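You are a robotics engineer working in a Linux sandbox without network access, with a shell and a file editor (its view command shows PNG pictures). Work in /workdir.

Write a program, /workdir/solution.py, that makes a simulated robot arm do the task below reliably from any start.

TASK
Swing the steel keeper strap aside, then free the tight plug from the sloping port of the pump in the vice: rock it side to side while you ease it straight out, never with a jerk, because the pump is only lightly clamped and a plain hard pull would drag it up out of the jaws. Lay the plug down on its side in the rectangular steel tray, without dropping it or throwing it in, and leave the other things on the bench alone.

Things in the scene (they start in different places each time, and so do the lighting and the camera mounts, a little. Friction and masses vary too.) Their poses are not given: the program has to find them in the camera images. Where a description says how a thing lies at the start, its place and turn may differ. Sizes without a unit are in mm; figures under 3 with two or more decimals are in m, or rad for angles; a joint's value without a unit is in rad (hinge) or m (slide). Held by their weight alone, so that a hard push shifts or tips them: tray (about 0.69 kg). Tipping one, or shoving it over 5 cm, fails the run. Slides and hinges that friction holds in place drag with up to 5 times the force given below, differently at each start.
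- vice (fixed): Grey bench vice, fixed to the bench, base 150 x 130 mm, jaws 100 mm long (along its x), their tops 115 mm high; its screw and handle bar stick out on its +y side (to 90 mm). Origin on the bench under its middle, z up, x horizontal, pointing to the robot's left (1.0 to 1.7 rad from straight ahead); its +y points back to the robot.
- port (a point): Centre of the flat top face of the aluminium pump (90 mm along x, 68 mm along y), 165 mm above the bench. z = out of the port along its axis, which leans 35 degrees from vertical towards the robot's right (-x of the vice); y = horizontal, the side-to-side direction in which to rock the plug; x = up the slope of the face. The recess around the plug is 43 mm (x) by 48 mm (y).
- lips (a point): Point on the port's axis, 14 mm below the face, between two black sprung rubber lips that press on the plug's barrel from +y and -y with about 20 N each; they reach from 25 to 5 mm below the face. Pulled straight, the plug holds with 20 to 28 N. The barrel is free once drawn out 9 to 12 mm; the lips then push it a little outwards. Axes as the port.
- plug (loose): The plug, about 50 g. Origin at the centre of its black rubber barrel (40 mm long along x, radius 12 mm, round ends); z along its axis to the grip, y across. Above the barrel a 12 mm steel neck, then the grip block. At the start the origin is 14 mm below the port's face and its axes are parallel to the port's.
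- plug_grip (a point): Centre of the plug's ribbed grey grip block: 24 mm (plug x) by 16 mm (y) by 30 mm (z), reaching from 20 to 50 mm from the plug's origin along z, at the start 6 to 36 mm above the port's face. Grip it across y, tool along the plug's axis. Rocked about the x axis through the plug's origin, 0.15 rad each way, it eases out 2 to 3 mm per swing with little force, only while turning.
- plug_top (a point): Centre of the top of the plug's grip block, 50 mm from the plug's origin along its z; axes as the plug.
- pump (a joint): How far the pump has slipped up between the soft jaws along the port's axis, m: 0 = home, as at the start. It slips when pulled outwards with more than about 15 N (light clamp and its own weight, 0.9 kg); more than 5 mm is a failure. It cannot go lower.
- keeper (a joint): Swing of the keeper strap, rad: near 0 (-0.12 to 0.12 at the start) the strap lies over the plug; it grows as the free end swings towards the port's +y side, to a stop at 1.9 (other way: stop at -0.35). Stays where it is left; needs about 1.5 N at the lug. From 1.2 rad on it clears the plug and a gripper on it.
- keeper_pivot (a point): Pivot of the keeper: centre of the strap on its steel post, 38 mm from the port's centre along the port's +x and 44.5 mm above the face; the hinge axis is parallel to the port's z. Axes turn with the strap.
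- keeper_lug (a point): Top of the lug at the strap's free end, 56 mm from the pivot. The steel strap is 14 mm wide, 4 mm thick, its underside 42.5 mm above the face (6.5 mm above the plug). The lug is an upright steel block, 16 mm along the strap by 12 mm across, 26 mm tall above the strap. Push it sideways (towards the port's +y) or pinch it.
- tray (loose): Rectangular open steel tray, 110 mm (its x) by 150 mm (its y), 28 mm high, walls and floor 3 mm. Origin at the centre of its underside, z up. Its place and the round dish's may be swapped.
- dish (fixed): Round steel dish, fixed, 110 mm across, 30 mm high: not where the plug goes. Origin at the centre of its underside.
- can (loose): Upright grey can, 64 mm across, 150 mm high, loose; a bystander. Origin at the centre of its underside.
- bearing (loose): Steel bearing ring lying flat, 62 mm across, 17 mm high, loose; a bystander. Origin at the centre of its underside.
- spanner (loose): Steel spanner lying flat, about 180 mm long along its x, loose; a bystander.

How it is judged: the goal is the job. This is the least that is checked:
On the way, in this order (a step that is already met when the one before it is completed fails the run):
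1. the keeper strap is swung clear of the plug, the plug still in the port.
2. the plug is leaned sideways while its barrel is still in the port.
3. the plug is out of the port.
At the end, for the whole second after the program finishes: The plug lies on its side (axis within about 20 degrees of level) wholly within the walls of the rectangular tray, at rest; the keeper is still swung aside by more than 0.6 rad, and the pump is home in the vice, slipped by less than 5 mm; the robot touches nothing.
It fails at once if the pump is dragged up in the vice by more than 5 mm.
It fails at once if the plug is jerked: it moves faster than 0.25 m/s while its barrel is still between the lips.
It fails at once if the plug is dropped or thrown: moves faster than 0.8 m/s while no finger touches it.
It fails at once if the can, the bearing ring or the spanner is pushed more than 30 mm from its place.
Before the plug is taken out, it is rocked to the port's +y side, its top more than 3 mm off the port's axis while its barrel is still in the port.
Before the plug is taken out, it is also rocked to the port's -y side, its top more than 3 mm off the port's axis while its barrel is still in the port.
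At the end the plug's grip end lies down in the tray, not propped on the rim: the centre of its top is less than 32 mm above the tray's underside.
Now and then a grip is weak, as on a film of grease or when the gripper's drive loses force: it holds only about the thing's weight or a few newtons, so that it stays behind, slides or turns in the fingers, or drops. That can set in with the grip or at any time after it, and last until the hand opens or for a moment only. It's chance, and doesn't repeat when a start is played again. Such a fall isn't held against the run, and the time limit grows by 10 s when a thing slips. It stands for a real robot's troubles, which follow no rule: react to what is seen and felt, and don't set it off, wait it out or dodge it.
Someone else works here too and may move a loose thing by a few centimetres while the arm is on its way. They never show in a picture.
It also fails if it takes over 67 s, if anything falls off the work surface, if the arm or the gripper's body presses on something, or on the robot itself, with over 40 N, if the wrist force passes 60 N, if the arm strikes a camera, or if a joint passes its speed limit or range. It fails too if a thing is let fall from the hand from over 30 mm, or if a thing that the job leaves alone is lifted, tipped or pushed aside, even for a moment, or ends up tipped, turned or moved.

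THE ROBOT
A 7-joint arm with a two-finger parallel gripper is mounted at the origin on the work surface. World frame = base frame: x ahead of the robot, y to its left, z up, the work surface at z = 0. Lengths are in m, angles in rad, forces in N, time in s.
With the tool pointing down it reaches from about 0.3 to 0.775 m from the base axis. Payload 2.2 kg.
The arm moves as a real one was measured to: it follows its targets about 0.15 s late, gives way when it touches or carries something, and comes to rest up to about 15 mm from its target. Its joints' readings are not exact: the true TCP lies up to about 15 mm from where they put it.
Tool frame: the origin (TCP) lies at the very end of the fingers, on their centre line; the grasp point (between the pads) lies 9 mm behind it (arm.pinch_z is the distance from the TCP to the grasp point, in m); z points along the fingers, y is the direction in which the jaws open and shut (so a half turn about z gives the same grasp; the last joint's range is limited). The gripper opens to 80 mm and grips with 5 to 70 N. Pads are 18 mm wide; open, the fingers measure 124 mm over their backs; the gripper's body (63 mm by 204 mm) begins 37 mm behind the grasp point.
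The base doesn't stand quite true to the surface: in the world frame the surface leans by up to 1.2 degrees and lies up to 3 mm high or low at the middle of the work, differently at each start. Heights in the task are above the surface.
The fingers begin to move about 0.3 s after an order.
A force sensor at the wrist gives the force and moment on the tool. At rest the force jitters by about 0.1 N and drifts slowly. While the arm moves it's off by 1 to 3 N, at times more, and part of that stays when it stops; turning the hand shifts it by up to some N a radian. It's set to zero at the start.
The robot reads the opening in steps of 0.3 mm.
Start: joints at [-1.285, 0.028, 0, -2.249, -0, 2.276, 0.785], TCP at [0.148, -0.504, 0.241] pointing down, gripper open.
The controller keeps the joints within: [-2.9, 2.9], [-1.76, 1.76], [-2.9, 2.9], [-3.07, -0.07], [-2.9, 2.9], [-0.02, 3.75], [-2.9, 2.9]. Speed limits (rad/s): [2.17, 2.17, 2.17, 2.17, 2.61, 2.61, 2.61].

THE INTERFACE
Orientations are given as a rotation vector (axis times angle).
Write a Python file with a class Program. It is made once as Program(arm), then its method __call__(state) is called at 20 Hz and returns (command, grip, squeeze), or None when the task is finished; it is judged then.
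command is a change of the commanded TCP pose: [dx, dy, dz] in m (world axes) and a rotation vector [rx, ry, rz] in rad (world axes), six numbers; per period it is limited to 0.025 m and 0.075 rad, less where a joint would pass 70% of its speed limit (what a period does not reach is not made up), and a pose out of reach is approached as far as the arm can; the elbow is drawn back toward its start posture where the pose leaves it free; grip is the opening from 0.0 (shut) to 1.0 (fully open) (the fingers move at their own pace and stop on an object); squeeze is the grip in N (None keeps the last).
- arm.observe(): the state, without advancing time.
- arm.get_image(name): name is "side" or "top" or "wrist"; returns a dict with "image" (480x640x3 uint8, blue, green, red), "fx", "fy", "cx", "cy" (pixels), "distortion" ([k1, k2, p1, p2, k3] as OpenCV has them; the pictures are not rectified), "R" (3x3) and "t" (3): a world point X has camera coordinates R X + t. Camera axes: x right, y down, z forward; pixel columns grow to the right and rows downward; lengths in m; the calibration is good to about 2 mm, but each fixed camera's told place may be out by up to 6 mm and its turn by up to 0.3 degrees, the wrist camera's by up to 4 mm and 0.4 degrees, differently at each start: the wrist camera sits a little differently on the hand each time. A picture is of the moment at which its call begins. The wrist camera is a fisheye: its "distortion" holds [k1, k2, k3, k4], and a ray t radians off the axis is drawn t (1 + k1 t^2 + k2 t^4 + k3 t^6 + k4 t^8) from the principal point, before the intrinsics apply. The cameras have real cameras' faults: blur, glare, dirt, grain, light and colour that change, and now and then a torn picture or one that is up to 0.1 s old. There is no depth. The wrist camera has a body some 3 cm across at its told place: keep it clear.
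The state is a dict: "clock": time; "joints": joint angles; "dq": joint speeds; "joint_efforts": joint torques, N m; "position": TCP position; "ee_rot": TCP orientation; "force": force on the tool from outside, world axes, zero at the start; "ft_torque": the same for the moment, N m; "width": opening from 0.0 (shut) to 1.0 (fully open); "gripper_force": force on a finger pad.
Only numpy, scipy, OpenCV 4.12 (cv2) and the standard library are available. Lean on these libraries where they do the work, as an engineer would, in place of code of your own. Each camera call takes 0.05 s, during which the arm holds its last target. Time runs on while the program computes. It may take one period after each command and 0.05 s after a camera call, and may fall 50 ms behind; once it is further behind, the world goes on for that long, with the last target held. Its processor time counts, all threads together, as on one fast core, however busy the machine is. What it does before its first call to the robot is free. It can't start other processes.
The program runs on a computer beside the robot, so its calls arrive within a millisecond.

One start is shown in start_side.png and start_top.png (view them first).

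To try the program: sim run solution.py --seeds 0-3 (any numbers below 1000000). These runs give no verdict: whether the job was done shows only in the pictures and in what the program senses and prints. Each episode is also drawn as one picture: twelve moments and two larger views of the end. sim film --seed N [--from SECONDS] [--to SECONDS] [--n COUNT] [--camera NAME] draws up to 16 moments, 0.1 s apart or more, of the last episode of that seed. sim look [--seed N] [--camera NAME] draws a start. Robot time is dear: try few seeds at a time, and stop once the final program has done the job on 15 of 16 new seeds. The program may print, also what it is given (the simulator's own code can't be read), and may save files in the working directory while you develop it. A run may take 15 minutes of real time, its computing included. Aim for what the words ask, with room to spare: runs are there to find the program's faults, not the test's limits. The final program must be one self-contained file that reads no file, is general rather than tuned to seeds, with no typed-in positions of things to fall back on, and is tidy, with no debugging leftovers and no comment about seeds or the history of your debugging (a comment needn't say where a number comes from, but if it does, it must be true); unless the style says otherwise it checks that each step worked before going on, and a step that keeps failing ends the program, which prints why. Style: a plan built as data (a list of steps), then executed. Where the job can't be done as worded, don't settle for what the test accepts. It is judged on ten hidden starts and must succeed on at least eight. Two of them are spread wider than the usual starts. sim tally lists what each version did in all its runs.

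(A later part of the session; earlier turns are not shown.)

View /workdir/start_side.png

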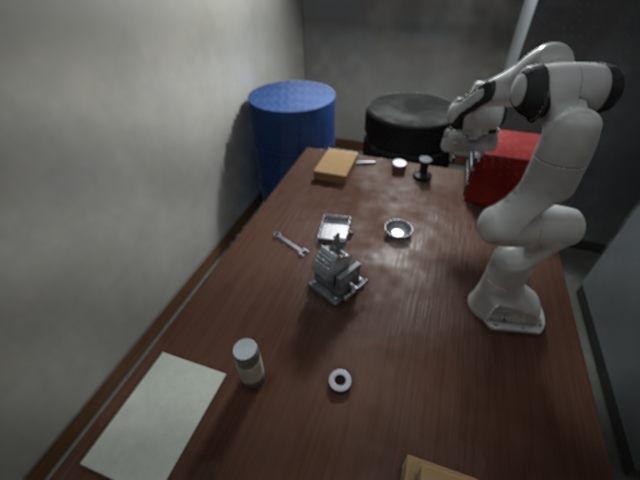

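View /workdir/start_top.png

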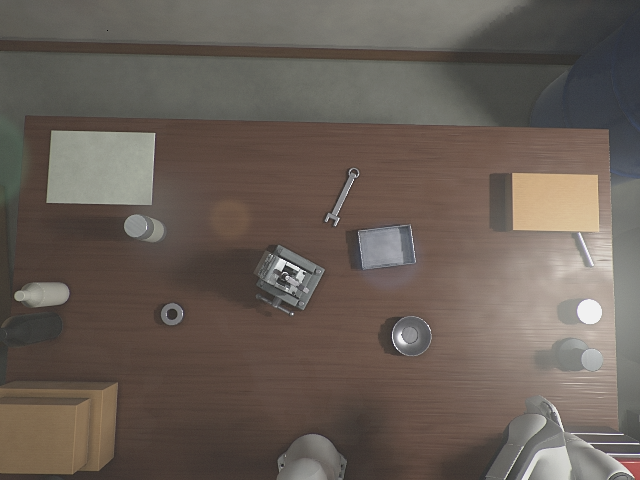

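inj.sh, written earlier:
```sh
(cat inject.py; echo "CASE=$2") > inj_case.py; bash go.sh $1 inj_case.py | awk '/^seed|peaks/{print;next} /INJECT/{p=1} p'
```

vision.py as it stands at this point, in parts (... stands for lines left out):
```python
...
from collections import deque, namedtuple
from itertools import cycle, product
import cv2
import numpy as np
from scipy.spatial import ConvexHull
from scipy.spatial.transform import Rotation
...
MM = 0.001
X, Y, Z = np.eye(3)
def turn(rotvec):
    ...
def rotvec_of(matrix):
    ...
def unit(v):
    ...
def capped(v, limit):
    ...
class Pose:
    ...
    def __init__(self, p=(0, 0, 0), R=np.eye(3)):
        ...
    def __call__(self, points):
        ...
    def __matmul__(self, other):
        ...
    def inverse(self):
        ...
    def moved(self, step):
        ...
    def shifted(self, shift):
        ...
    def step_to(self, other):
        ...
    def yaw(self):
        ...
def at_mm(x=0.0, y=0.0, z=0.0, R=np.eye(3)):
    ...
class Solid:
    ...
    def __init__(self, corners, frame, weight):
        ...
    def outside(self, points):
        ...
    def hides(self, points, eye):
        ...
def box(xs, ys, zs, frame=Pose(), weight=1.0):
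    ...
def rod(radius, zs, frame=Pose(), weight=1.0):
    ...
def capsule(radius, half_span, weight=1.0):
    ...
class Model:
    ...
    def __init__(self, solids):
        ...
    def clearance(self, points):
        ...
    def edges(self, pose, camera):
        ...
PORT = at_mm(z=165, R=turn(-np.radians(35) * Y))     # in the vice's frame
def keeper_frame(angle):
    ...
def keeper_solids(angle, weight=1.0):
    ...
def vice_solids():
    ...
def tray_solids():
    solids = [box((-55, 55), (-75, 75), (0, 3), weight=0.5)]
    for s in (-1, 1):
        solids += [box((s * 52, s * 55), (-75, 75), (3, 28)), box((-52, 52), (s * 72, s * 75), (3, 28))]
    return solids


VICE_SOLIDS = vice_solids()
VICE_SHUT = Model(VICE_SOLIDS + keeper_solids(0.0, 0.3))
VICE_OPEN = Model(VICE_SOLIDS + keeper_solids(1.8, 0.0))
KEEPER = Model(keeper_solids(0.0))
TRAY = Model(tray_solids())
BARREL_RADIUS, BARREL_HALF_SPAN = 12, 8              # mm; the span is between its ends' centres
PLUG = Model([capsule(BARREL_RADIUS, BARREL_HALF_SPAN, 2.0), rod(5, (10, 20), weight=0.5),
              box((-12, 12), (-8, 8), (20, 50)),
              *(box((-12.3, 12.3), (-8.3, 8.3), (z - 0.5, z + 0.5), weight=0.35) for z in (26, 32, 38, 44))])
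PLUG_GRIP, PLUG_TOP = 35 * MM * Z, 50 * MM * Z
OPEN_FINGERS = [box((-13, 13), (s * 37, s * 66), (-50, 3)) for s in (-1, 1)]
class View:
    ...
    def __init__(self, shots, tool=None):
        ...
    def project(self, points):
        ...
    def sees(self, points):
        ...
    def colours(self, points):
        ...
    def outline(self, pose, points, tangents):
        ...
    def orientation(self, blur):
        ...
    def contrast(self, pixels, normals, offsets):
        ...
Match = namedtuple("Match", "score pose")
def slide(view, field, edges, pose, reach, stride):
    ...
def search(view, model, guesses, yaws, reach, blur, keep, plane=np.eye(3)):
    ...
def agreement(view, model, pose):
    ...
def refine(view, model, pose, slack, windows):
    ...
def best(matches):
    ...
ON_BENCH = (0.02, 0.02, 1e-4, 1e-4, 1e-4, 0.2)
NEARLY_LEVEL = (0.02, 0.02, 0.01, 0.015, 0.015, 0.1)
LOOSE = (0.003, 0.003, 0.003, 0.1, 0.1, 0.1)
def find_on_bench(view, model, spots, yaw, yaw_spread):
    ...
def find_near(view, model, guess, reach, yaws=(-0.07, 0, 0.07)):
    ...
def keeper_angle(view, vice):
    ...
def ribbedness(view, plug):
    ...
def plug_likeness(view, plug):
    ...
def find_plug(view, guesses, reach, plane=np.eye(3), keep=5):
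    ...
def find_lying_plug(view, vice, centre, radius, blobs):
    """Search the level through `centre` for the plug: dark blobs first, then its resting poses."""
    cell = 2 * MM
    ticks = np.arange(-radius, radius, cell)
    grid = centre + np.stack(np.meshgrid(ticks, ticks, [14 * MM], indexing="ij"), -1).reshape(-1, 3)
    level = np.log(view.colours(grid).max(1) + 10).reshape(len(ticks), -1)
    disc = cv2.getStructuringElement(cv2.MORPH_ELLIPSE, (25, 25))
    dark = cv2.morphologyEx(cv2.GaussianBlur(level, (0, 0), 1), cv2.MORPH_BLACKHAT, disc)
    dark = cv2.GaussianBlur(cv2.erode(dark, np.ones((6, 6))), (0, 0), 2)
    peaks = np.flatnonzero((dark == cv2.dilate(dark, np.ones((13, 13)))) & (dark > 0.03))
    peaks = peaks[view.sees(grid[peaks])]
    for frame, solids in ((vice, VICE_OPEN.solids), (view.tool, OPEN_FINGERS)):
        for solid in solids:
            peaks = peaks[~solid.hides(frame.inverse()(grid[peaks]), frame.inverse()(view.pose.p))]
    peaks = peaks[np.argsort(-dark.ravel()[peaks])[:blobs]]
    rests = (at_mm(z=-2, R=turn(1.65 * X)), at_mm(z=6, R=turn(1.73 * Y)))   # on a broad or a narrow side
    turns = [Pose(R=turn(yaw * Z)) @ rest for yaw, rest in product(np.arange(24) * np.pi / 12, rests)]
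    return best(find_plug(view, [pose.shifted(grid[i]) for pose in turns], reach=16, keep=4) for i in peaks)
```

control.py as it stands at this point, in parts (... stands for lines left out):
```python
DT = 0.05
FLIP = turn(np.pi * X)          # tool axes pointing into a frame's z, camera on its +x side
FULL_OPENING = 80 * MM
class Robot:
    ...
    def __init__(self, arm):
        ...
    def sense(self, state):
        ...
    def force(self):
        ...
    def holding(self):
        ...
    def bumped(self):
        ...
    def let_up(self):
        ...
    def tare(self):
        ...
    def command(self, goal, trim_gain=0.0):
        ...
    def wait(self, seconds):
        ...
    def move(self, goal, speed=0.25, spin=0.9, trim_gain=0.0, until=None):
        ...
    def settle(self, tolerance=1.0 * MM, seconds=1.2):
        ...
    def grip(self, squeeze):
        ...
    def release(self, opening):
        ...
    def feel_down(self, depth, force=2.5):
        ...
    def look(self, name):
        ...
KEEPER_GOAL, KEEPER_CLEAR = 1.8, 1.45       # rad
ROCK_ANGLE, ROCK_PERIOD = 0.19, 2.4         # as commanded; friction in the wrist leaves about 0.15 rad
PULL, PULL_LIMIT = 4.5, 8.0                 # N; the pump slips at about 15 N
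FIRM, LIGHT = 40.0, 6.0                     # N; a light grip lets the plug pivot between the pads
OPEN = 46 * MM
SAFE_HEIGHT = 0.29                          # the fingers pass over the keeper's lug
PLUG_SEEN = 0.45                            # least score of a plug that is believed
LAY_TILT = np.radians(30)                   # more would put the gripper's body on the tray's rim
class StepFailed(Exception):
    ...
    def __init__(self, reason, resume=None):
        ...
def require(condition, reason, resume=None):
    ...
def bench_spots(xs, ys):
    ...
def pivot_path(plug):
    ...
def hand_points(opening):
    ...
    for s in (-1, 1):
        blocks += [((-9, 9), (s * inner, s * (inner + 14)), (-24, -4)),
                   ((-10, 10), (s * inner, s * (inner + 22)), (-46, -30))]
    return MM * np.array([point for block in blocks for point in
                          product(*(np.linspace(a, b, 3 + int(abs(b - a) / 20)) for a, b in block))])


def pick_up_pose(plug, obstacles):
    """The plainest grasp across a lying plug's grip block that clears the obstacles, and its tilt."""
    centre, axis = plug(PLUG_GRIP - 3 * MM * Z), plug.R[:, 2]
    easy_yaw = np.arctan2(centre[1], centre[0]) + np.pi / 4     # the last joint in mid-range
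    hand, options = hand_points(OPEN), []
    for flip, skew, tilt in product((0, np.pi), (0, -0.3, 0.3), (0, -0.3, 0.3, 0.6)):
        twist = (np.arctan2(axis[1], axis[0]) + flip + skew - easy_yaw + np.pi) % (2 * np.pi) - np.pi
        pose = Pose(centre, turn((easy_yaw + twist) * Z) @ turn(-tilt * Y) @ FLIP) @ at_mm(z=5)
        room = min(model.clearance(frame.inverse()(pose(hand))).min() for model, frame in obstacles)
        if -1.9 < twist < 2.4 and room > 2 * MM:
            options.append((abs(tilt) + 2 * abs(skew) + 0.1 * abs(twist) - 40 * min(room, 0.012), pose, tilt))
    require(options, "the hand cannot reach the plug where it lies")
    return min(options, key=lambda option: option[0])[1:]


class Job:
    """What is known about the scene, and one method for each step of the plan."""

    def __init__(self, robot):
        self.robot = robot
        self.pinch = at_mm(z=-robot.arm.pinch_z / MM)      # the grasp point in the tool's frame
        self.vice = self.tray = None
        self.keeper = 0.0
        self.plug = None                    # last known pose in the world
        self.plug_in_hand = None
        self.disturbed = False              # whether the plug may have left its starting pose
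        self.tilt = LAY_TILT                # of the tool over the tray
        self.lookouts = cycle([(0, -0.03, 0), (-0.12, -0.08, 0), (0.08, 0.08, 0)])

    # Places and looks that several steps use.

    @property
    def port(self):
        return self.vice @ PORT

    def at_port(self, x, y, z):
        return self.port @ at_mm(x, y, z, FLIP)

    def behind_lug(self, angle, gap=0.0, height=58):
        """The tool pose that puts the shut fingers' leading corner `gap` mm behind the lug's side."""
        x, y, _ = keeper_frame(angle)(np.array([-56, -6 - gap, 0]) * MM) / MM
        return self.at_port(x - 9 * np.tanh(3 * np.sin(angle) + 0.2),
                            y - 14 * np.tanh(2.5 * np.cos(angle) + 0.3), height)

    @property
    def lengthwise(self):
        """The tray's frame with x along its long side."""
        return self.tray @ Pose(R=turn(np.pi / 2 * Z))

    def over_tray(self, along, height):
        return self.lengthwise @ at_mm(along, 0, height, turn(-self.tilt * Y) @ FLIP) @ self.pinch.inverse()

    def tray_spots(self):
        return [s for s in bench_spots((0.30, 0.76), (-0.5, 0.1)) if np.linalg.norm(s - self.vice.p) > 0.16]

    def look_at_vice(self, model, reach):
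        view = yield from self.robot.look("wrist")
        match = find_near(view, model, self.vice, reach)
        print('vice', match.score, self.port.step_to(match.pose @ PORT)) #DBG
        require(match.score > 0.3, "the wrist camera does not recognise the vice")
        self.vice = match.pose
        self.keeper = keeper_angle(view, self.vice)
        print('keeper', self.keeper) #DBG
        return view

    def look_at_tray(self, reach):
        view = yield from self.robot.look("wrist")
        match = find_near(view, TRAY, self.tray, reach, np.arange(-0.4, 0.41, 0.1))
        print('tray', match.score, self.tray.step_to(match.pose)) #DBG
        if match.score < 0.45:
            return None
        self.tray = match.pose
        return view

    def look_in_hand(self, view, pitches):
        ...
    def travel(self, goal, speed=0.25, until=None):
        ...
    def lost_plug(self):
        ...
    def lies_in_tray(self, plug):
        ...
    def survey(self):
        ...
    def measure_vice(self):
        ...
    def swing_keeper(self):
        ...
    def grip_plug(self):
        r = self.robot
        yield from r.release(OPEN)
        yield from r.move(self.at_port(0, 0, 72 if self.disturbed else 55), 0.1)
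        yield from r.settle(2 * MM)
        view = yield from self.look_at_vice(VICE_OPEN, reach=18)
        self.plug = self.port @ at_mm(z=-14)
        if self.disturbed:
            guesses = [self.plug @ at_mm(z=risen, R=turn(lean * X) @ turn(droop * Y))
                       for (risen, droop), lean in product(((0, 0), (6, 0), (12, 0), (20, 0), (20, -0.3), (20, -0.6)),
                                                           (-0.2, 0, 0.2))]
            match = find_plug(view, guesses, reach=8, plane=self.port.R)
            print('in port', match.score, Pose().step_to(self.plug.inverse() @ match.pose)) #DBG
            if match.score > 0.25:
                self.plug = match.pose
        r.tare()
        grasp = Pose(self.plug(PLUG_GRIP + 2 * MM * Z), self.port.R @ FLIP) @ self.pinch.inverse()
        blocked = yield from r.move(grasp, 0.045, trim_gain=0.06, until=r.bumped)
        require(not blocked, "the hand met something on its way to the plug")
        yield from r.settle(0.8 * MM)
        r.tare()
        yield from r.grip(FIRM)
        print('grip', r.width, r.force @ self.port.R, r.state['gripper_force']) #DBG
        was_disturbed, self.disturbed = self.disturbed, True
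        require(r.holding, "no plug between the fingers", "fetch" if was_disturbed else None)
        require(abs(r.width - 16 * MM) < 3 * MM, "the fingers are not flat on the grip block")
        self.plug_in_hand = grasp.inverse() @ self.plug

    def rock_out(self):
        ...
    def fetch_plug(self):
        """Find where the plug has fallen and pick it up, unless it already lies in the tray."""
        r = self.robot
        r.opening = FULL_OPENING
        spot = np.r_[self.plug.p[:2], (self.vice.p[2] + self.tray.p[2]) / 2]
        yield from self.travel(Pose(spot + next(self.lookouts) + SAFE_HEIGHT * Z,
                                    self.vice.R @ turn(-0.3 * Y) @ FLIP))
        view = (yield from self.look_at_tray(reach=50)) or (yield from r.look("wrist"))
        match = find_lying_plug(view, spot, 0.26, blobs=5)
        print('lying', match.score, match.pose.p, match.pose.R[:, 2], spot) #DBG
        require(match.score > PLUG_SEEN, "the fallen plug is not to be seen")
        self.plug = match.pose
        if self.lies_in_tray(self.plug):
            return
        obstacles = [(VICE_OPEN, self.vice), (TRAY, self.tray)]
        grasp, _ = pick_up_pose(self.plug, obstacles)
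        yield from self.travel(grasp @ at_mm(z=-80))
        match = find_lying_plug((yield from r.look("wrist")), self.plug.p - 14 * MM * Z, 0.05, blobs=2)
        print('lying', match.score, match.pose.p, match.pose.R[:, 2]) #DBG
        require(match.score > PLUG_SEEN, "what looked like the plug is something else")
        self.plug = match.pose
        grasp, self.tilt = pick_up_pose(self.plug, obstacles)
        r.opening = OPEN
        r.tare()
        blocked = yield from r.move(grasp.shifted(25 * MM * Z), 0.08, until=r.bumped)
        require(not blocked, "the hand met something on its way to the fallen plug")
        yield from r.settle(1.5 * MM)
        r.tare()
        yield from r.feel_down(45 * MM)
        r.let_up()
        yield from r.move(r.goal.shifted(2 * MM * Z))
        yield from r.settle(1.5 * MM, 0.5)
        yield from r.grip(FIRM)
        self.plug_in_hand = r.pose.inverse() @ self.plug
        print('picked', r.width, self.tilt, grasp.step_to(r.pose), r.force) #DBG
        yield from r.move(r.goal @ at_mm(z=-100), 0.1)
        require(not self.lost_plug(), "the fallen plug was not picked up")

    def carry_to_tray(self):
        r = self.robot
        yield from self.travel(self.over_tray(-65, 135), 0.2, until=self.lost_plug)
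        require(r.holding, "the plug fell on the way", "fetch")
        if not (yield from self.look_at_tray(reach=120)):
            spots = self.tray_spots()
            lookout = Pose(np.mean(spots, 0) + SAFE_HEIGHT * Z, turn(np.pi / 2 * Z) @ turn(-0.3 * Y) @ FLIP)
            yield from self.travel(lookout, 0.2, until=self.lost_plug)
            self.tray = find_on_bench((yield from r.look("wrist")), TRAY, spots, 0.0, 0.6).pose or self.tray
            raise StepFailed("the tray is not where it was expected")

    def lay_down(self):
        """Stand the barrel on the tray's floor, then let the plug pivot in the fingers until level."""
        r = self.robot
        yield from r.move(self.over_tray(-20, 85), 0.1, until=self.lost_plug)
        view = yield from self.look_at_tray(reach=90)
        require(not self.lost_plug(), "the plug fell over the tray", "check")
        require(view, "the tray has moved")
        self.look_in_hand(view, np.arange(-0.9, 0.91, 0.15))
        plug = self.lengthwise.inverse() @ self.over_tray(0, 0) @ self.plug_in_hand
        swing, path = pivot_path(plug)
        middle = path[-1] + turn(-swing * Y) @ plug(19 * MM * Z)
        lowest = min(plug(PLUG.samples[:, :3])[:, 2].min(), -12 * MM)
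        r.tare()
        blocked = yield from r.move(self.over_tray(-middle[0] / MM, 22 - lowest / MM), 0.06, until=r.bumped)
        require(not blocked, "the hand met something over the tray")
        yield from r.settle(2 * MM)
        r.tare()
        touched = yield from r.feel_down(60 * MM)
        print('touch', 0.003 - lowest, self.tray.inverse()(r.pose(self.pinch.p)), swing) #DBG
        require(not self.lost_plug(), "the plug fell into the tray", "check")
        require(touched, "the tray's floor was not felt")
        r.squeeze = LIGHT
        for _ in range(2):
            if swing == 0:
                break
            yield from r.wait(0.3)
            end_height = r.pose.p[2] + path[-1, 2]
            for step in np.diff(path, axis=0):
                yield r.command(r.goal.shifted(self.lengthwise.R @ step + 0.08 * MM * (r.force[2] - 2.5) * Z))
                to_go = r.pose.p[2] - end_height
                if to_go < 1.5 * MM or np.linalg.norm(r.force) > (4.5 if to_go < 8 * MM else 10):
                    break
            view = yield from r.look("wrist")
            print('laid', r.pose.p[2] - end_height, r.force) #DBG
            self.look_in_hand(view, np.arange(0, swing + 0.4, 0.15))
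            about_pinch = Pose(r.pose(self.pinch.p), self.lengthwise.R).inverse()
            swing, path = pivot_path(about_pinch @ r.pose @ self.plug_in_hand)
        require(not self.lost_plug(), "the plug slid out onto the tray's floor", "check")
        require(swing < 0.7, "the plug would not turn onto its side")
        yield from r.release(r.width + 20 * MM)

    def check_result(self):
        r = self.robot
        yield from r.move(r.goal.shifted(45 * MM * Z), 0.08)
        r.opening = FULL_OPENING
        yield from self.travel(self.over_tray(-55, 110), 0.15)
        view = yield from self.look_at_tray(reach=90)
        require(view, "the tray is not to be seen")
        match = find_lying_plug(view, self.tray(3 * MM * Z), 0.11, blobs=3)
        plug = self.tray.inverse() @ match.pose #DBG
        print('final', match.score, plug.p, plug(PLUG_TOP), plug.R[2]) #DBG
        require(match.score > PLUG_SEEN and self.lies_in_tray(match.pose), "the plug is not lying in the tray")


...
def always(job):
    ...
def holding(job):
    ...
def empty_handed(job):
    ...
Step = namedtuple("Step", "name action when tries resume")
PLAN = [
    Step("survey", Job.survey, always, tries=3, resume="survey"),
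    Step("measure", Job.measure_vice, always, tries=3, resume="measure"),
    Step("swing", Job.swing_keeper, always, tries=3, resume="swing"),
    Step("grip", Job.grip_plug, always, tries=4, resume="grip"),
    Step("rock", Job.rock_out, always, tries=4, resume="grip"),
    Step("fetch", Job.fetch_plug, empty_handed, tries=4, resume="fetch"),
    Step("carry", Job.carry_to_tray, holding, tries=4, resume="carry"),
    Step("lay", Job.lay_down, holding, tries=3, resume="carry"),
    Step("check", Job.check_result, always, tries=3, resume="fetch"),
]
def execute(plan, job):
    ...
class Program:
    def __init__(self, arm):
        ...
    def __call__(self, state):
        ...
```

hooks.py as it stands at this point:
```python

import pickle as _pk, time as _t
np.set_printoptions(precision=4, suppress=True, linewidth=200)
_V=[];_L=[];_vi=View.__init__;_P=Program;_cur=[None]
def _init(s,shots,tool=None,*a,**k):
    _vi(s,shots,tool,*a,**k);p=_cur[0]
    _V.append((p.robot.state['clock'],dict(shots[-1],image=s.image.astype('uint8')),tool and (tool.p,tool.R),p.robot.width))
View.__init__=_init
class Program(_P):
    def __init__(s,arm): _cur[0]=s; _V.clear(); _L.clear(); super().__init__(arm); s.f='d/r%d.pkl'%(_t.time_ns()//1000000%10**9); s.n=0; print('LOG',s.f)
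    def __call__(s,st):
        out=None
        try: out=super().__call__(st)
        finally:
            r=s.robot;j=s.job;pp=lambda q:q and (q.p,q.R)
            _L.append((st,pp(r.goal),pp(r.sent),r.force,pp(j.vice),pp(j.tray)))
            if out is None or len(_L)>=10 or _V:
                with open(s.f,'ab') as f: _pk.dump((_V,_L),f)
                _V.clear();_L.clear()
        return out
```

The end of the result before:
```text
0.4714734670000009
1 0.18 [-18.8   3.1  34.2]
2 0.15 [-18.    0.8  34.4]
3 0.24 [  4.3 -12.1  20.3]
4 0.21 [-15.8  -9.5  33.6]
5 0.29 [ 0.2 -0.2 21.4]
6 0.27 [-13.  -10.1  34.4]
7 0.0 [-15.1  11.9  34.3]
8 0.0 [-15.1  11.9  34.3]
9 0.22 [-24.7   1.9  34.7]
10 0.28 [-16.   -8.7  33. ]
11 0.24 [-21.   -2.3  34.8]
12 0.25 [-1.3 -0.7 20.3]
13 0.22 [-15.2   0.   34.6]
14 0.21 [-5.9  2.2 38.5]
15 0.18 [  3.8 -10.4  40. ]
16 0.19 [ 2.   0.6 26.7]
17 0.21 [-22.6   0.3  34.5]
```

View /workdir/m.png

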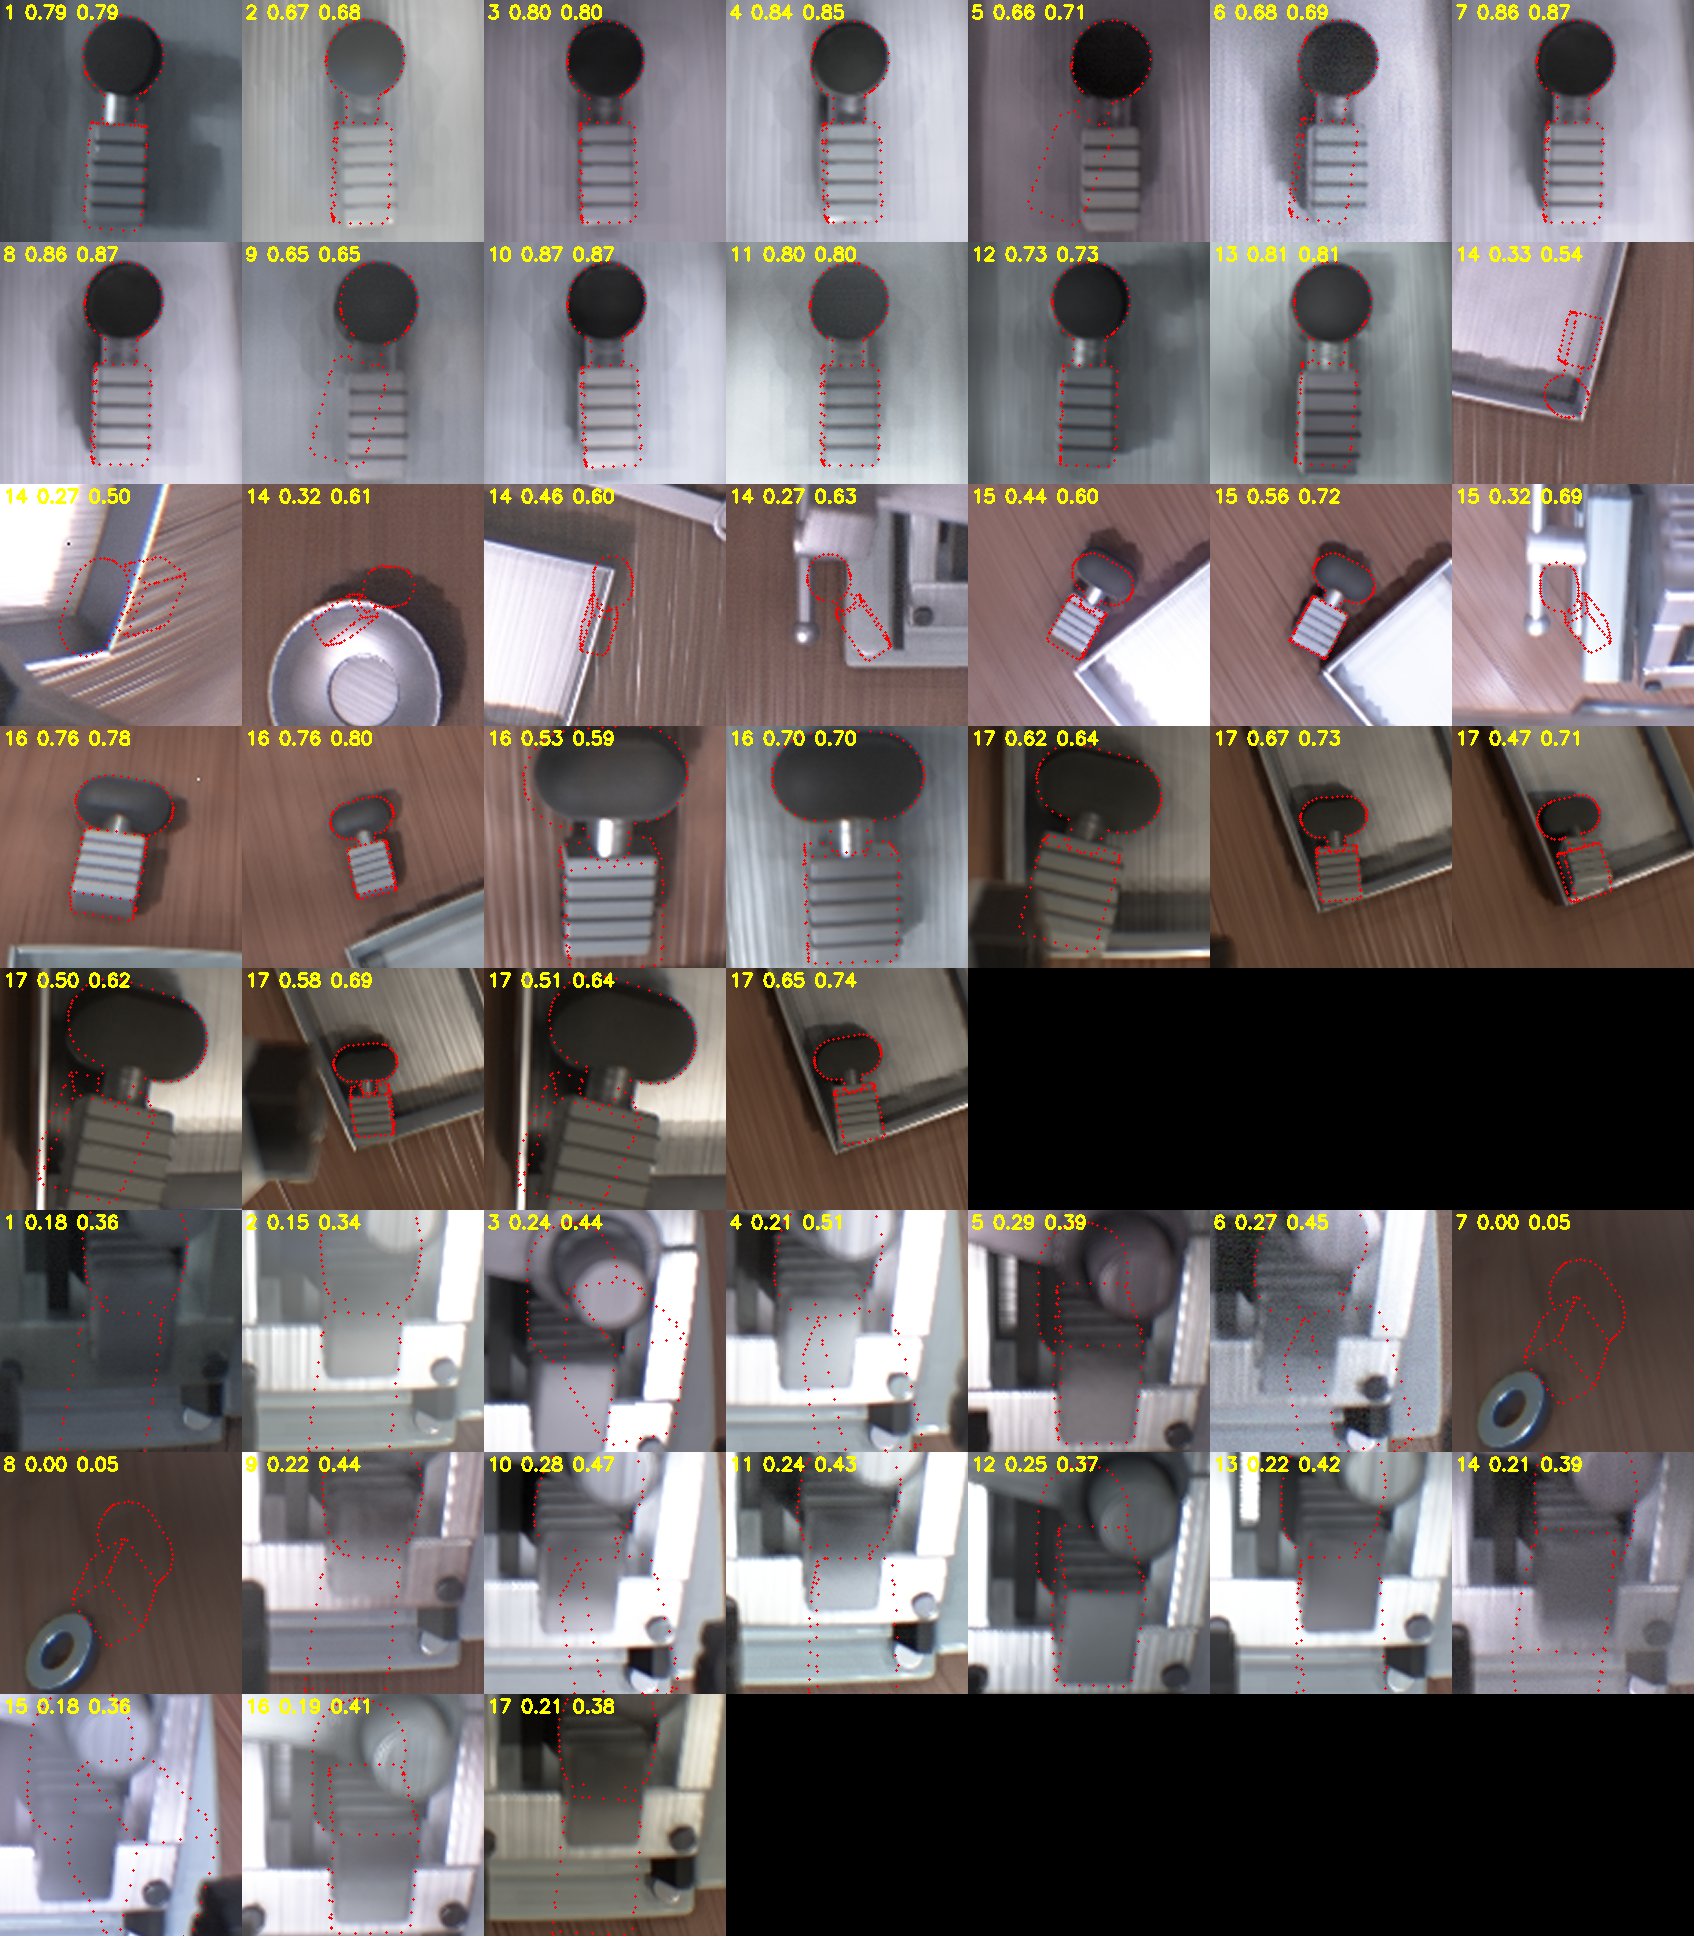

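```bash
cd /workdir; python3 - <<'E'
def rep(a,b):
    global c
    assert c.count(a)==1,a
    c=c.replace(a,b)
def between(a,b,new):
    global c
    c=c[:c.index(a)]+new+c[c.index(b):]
c=open('vision.py').read()
rep('(-12.3, 12.3), (-8.3, 8.3)','(-12.4, 12.4), (-8.4, 8.4)')
rep('''    return best(find_plug(view, [pose.shifted(grid[i]) for pose in turns], reach=16, keep=4) for i in peaks)
''','''    rough = best(find_plug(view, [pose.shifted(grid[i]) for pose in turns], reach=16, keep=3) for i in peaks)
    if rough.pose is None:
        return rough
    ray = unit(rough.pose.p - view.pose.p)
    return find_plug(view, [rough.pose.moved(np.r_[depth * MM * ray, yaw * Z])
                            for depth, yaw in product((-10, 0, 10), (-0.13, 0, 0.13))], reach=8)
''')
open('vision.py','w').write(c)
c=open('control.py').read()
rep("match.score, self.tray.step_to(match.pose))","match.score, match.pose and self.tray.step_to(match.pose))")
rep("match.score, self.port.step_to(match.pose @ PORT))","match.score, match.pose and self.port.step_to(match.pose @ PORT))")
between('def pick_up_pose','class Job:','''Grasp = namedtuple("Grasp", "pose tilt heading opening")


def choose_grasp(plug, obstacles):
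    """The plainest grasp of a lying plug, across its block or end to end, that clears the obstacles."""
    axis_yaw = np.arctan2(plug.R[1, 2], plug.R[0, 2])
    easy_yaw = np.arctan2(plug.p[1], plug.p[0]) + np.pi / 4     # the last joint in mid-range
    kinds = [(32, 0, OPEN), (32, 0, 36 * MM), (19, np.pi / 2, 78 * MM)]     # place along the plug, turn, opening
    options = []
    for rank, (place, quarter, opening) in enumerate(kinds):
        hand = hand_points(opening)
        for flip, skew, tilt in product((0, np.pi), (0, -0.25, 0.25), (0, -0.3, 0.3, LAY_TILT)):
            twist = (axis_yaw + quarter + flip + skew - easy_yaw + np.pi) % (2 * np.pi) - np.pi
            pose = Pose(plug(place * MM * Z), turn((easy_yaw + twist) * Z) @ turn(-tilt * Y) @ FLIP) @ at_mm(z=5)
            room = min(model.clearance(frame.inverse()(pose(hand))).min() for model, frame in obstacles)
            if abs(twist) < 2.3 and room > 1.5 * MM:
                cost = 0.2 * rank + abs(tilt) + 2 * abs(skew) + 0.1 * abs(twist) - 60 * min(room, 0.01)
                options.append((cost, Grasp(pose, tilt, np.pi / 2 - quarter, opening)))
    require(options, "the hand cannot reach the plug where it lies")
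    return min(options, key=lambda option: option[0])[1]


''')
rep('''        self.tilt = LAY_TILT                # of the tool over the tray
''','''        self.tilt = LAY_TILT                # of the tool over the tray
        self.heading = np.pi / 2            # of the tool's x in the tray; the plug lies lengthwise
''')
between('    @property\n    def lengthwise','    def over_tray','''    @property
    def lay_frame(self):
        """The tray's frame, turned to the tool's heading."""
        return self.tray @ Pose(R=turn(self.heading * Z))

''')
c=c.replace('self.lengthwise','self.lay_frame')
between('''        yield from r.move(self.at_port(0, 0, 72''','''        r.tare()
        grasp = Pose(self.plug''','''        yield from r.move(self.at_port(0, 0, 65 if self.disturbed else 55), 0.1)
        yield from r.settle(2 * MM)
        yield from self.look_at_vice(VICE_OPEN, reach=18)
        self.plug = self.port @ at_mm(z=-10 if self.disturbed else -14)
        self.tilt, self.heading = LAY_TILT, np.pi / 2
''')
rep('''        require(abs(r.width - 16 * MM) < 3 * MM, "the''','''        require(was_disturbed or abs(r.width - 16 * MM) < 3 * MM, "the''')
between('''        match = find_lying_plug(view, spot''','''        require(not blocked, "the hand met something on its way to the fallen''','''        match = find_lying_plug(view, self.vice, spot, 0.26, blobs=6)
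        print('lying', match.score, match.pose and (match.pose.p, match.pose.R[:, 2]), spot) #DBG
        obstacles = [(VICE_OPEN, self.vice), (TRAY, self.tray)]
        if match.score > 0.85 * PLUG_SEEN:
            spot[:2] = match.pose.p[:2]
            yield from self.travel(Pose(spot, r.goal.R) @ at_mm(x=-20, z=-125))
            match = find_lying_plug((yield from r.look("wrist")), self.vice, spot, 0.06, blobs=2)
            print('lying', match.score, match.pose and (match.pose.p, match.pose.R[:, 2])) #DBG
        if match.score < PLUG_SEEN:
            yield from self.travel(self.at_port(-15, 0, 100))
            raise StepFailed("no plug to be seen on the bench, it may still be in the port", "grip")
        self.plug = match.pose
        if self.lies_in_tray(self.plug):
            return
        grasp, self.tilt, self.heading, r.opening = choose_grasp(self.plug, obstacles)
        yield from self.travel(grasp.shifted(25 * MM * Z) @ at_mm(z=-50))
        yield from r.wait(0.3)
        r.tare()
        blocked = yield from r.move(grasp.shifted(25 * MM * Z), 0.08, until=r.bumped)
''')
rep('''        yield from r.move(r.goal @ at_mm(z=-100), 0.1)
''','''        yield from r.move(r.goal.shifted(35 * MM * Z), 0.08)
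        yield from r.move(r.goal @ at_mm(z=-70), 0.12)
''')
rep('r.release(r.width + 20 * MM)','r.release(min(r.width + 20 * MM, FULL_OPENING))')
rep('find_lying_plug(view, self.tray(3','find_lying_plug(view, self.vice, self.tray(3')
rep("self.tray.inverse() @ match.pose #DBG","self.tray.inverse() @ (match.pose or Pose()) #DBG")
rep('''        require(r.holding, "the plug fell on the way", "fetch")
        if not (yield from self.look_at_tray(reach=120)):
''','''        view = r.holding and (yield from self.look_at_tray(reach=120))
        require(r.holding, "the plug fell on the way", "fetch")
        if not view:
''')
open('control.py','w').write(c)
c=open('hooks.py').read();rep("_t.time_ns()//1000000%10**9","_t.time_ns()%10**15");open('hooks.py','w').write(c)
E
bash inj.sh 14 "('rock',2.0,4.2)"; bash inj.sh 15 "('rock',-45,.4)"; bash inj.sh 18 "('carry',0.9,.4)";  bash inj.sh 19 "('rock',-32,.4)"
```

```text
seed 14: ran (50.31 s, 2.96 s of it while the program computed)
  peaks (forces smoothed over 0.04 s; joint_speed as a share of its limit): {'wrist_N': 7.28, 'joint_speed': 0.36}
    INJECT ('rock', 2.0, 4.2) 18.6917 [0.6787 0.0681 0.181 ]
    rocked 6.0 0.01990882878780923 peak 5.750342968709489 [-0.0037 -0.0006] 0.018126708074534165
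    Step 'rock' failed: the plug slipped out of the fingers.
    > grip 23.4
    vice 0.7563036499491332 [-0.0003 -0.0004  0.0001  0.0009 -0.0001  0.003 ]
    keeper 1.7699999999999987
    grip 0.015582608695652176 [-0.1009  3.6243  2.1868] 39.98066604137421
    > rock 28.7
    rocked 6.0 0.021617162072754412 peak 6.346065578244617 [-0.0039 -0.0007] 0.015582608695652176
    > fetch 35.7
    > carry 35.7
    tray 0.7323108793930404 [-0.0036 -0.0142  0.0059 -0.0025  0.0014  0.0086]
    > lay 38.6
    tray 0.76458205153399 [ 0.0009  0.0006 -0.0002  0.001  -0.001   0.0004]
    in hand 0.7185942679849749 [ 0.0015  0.0011  0.005  -0.0029  0.0154  0.0136] [-0.0008  0.001   0.042 ] 0.8432230150621756
    touch 0.054471221358544514 [-0.0051  0.0172  0.0548] 1.0317926147031267
    laid 0.0008022752475560398 [-1.4385  2.0769  4.6455]
    in hand 0.6656279162079124 [ 0.0366  0.0001 -0.0276  0.0079  1.0701  0.0018] [-0.0051  0.0013  0.0404] -0.013405992325821637
    > check 46.9
    tray 0.8309732173785657 [-0.0004 -0.0009 -0.0004 -0.0075 -0.0011  0.0028]
    final 0.8070019395950749 [0.0004 0.0141 0.0313] [-0.0018 -0.0352  0.0231] [-0.9864  0.0211 -0.1628]
    Done: the plug lies in the tray.
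seed 14 drawn, picture: /workdir/pics/film_20_14.png
1 run
seed 15: ran (58.75 s, 4.95 s of it while the program computed)
  peaks (forces smoothed over 0.04 s; joint_speed as a share of its limit): {'wrist_N': 16.76, 'joint_speed': 0.7}
    INJECT ('rock', -45, 0.4) 25.6 [0.4983 0.1082 0.2102]
    > fetch 26.1
    > carry 26.1
    Step 'carry' failed: the plug fell on the way.
    > fetch 26.6
    tray 0.7999183500172421 [-0.0077 -0.0069 -0.0007 -0.0002 -0.0003 -0.0031]
    lying 0.32471257140735726 (array([0.3878, 0.0084, 0.032 ]), array([-0.4946, -0.8541, -0.1608])) [0.4917 0.0783 0.0024]
    Step 'fetch' failed: no plug to be seen on the bench, it may still be in the port.
    > grip 29.0
    vice 0.8226911964558614 [-0.0002 -0.0002 -0.0025 -0.0008  0.0001  0.0029]
    keeper 1.8099999999999987
    grip 0.00031801242236024845 [-0.1548 -0.0794 -0.0311] 0.0
    Step 'grip' failed: no plug between the fingers.
    > fetch 34.7
    tray 0.8711047945897914 [ 0.0024  0.005   0.0119  0.0015 -0.0039  0.0087]
    lying 0.6632727385196294 (array([0.3696, 0.0004, 0.0228]), array([-0.3104, -0.9457, -0.0969])) [0.5076 0.1377 0.0008]
    lying 0.6601494852200313 (array([0.3732, 0.0021, 0.0206]), array([-0.2787, -0.9458, -0.167 ]))
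    picked 0.02416894409937888 0 [ 0.0004 -0.0018 -0.0095 -0.0119  0.0059  0.0178] [-0.0126  0.0672 -0.1625]
    > carry 47.4
    tray 0.8037188268015475 [ 0.0035 -0.0066 -0.0116  0.0014 -0.001  -0.0096]
    > lay 49.5
    tray 0.7392183959934662 [ 0.0001  0.0015  0.0004  0.002  -0.0012  0.0031]
    in hand 0.3297398651058157 [ 0.001  -0.0009  0.0072  0.0004  0.0355  0.0093] [0.0024 0.0029 0.034 ] -0.22405000033930347
    touch 0.017680269771483167 [ 0.     -0.0154  0.0118] 0.0
    > check 55.4
    tray 0.8560727232801311 [-0.0007 -0.0009 -0.0006 -0.0021  0.0005 -0.002 ]
    final 0.8703114366421012 [-0.0017  0.0174  0.0145] [-0.0007 -0.0324  0.0101] [-0.0102  0.996  -0.0889]
    Done: the plug lies in the tray.
seed 15 drawn, picture: /workdir/pics/film_21_15.png
1 run
seed 18: ran (63.3 s, 4.9 s of it while the program computed)
  peaks (forces smoothed over 0.04 s; joint_speed as a share of its limit): {'wrist_N': 18.48, 'joint_speed': 0.65}
    INJECT ('carry', 0.9, 0.4) 25.5333 [ 0.5835 -0.0589  0.2034]
    Step 'carry' failed: the plug fell on the way.
    > fetch 26.5
    tray 0.8611013461362407 [-0.0063 -0.0146  0.0186  0.0009 -0.0017 -0.0363]
    lying 0.43746750604512646 (array([ 0.5394, -0.2201,  0.0233]), array([-0.8731,  0.4797, -0.0869])) [ 0.5627 -0.2989  0.0017]
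    lying 0.1865728772924739 (array([ 0.5113, -0.2384,  0.0317]), array([ 0.3813,  0.9102, -0.1618]))
    Step 'fetch' failed: no plug to be seen on the bench, it may still be in the port.
    > grip 32.6
    vice 0.6191043539450773 [-0.     -0.0003 -0.0007 -0.002  -0.0034 -0.0007]
    keeper 1.729999999999999
    grip 0.00031801242236024845 [ 0.1984 -0.1436 -0.0818] 0.0
    Step 'grip' failed: no plug between the fingers.
    > fetch 39.0
    tray 0.0 None
    lying 0.250634414873492 (array([0.5486, 0.1118, 0.0222]), array([ 0.3092,  0.9473, -0.0842])) [0.6257 0.1157 0.0107]
    Step 'fetch' failed: no plug to be seen on the bench, it may still be in the port.
    > grip 43.3
    vice 0.6202433324739967 [-0.0012 -0.0017  0.004   0.0137 -0.0065  0.0094]
    keeper 1.7699999999999987
    grip 0.00031801242236024845 [-0.0583 -0.038  -0.0595] 0.0
    Step 'grip' failed: no plug between the fingers.
    > fetch 48.5
    tray 0.0 None
    lying 0.16290174703488128 (array([0.5891, 0.2015, 0.0328]), array([-0.777 , -0.6093, -0.1585])) [0.6245 0.1141 0.0127]
    Step 'fetch' failed: no plug to be seen on the bench, it may still be in the port.
    > grip 53.0
    vice 0.6013507372410273 [-0.0013 -0.0024  0.0039  0.0169  0.0036 -0.0018]
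    keeper 1.7699999999999987
    grip 0.00031801242236024845 [-0.0485  0.0877  0.0263] 0.0
    Step 'grip' failed: no plug between the fingers.
    > fetch 58.2
    tray 0.0 None
    lying 0.24389218546582112 (array([0.5173, 0.1183, 0.0365]), array([-0.9264,  0.3654, -0.0909])) [0.6232 0.1118 0.0146]
    Step 'fetch' failed: no plug to be seen on the bench, it may still be in the port.
    Giving up: step 'fetch' failed 4 times.
seed 18 drawn, picture: /workdir/pics/film_22_18.png
1 run
seed 19: ran (62.93 s, 5.17 s of it while the program computed)
  peaks (forces smoothed over 0.04 s; joint_speed as a share of its limit): {'wrist_N': 25.02, 'joint_speed': 0.72}
seed 19 drawn, picture: /workdir/pics/film_23_19.png
```

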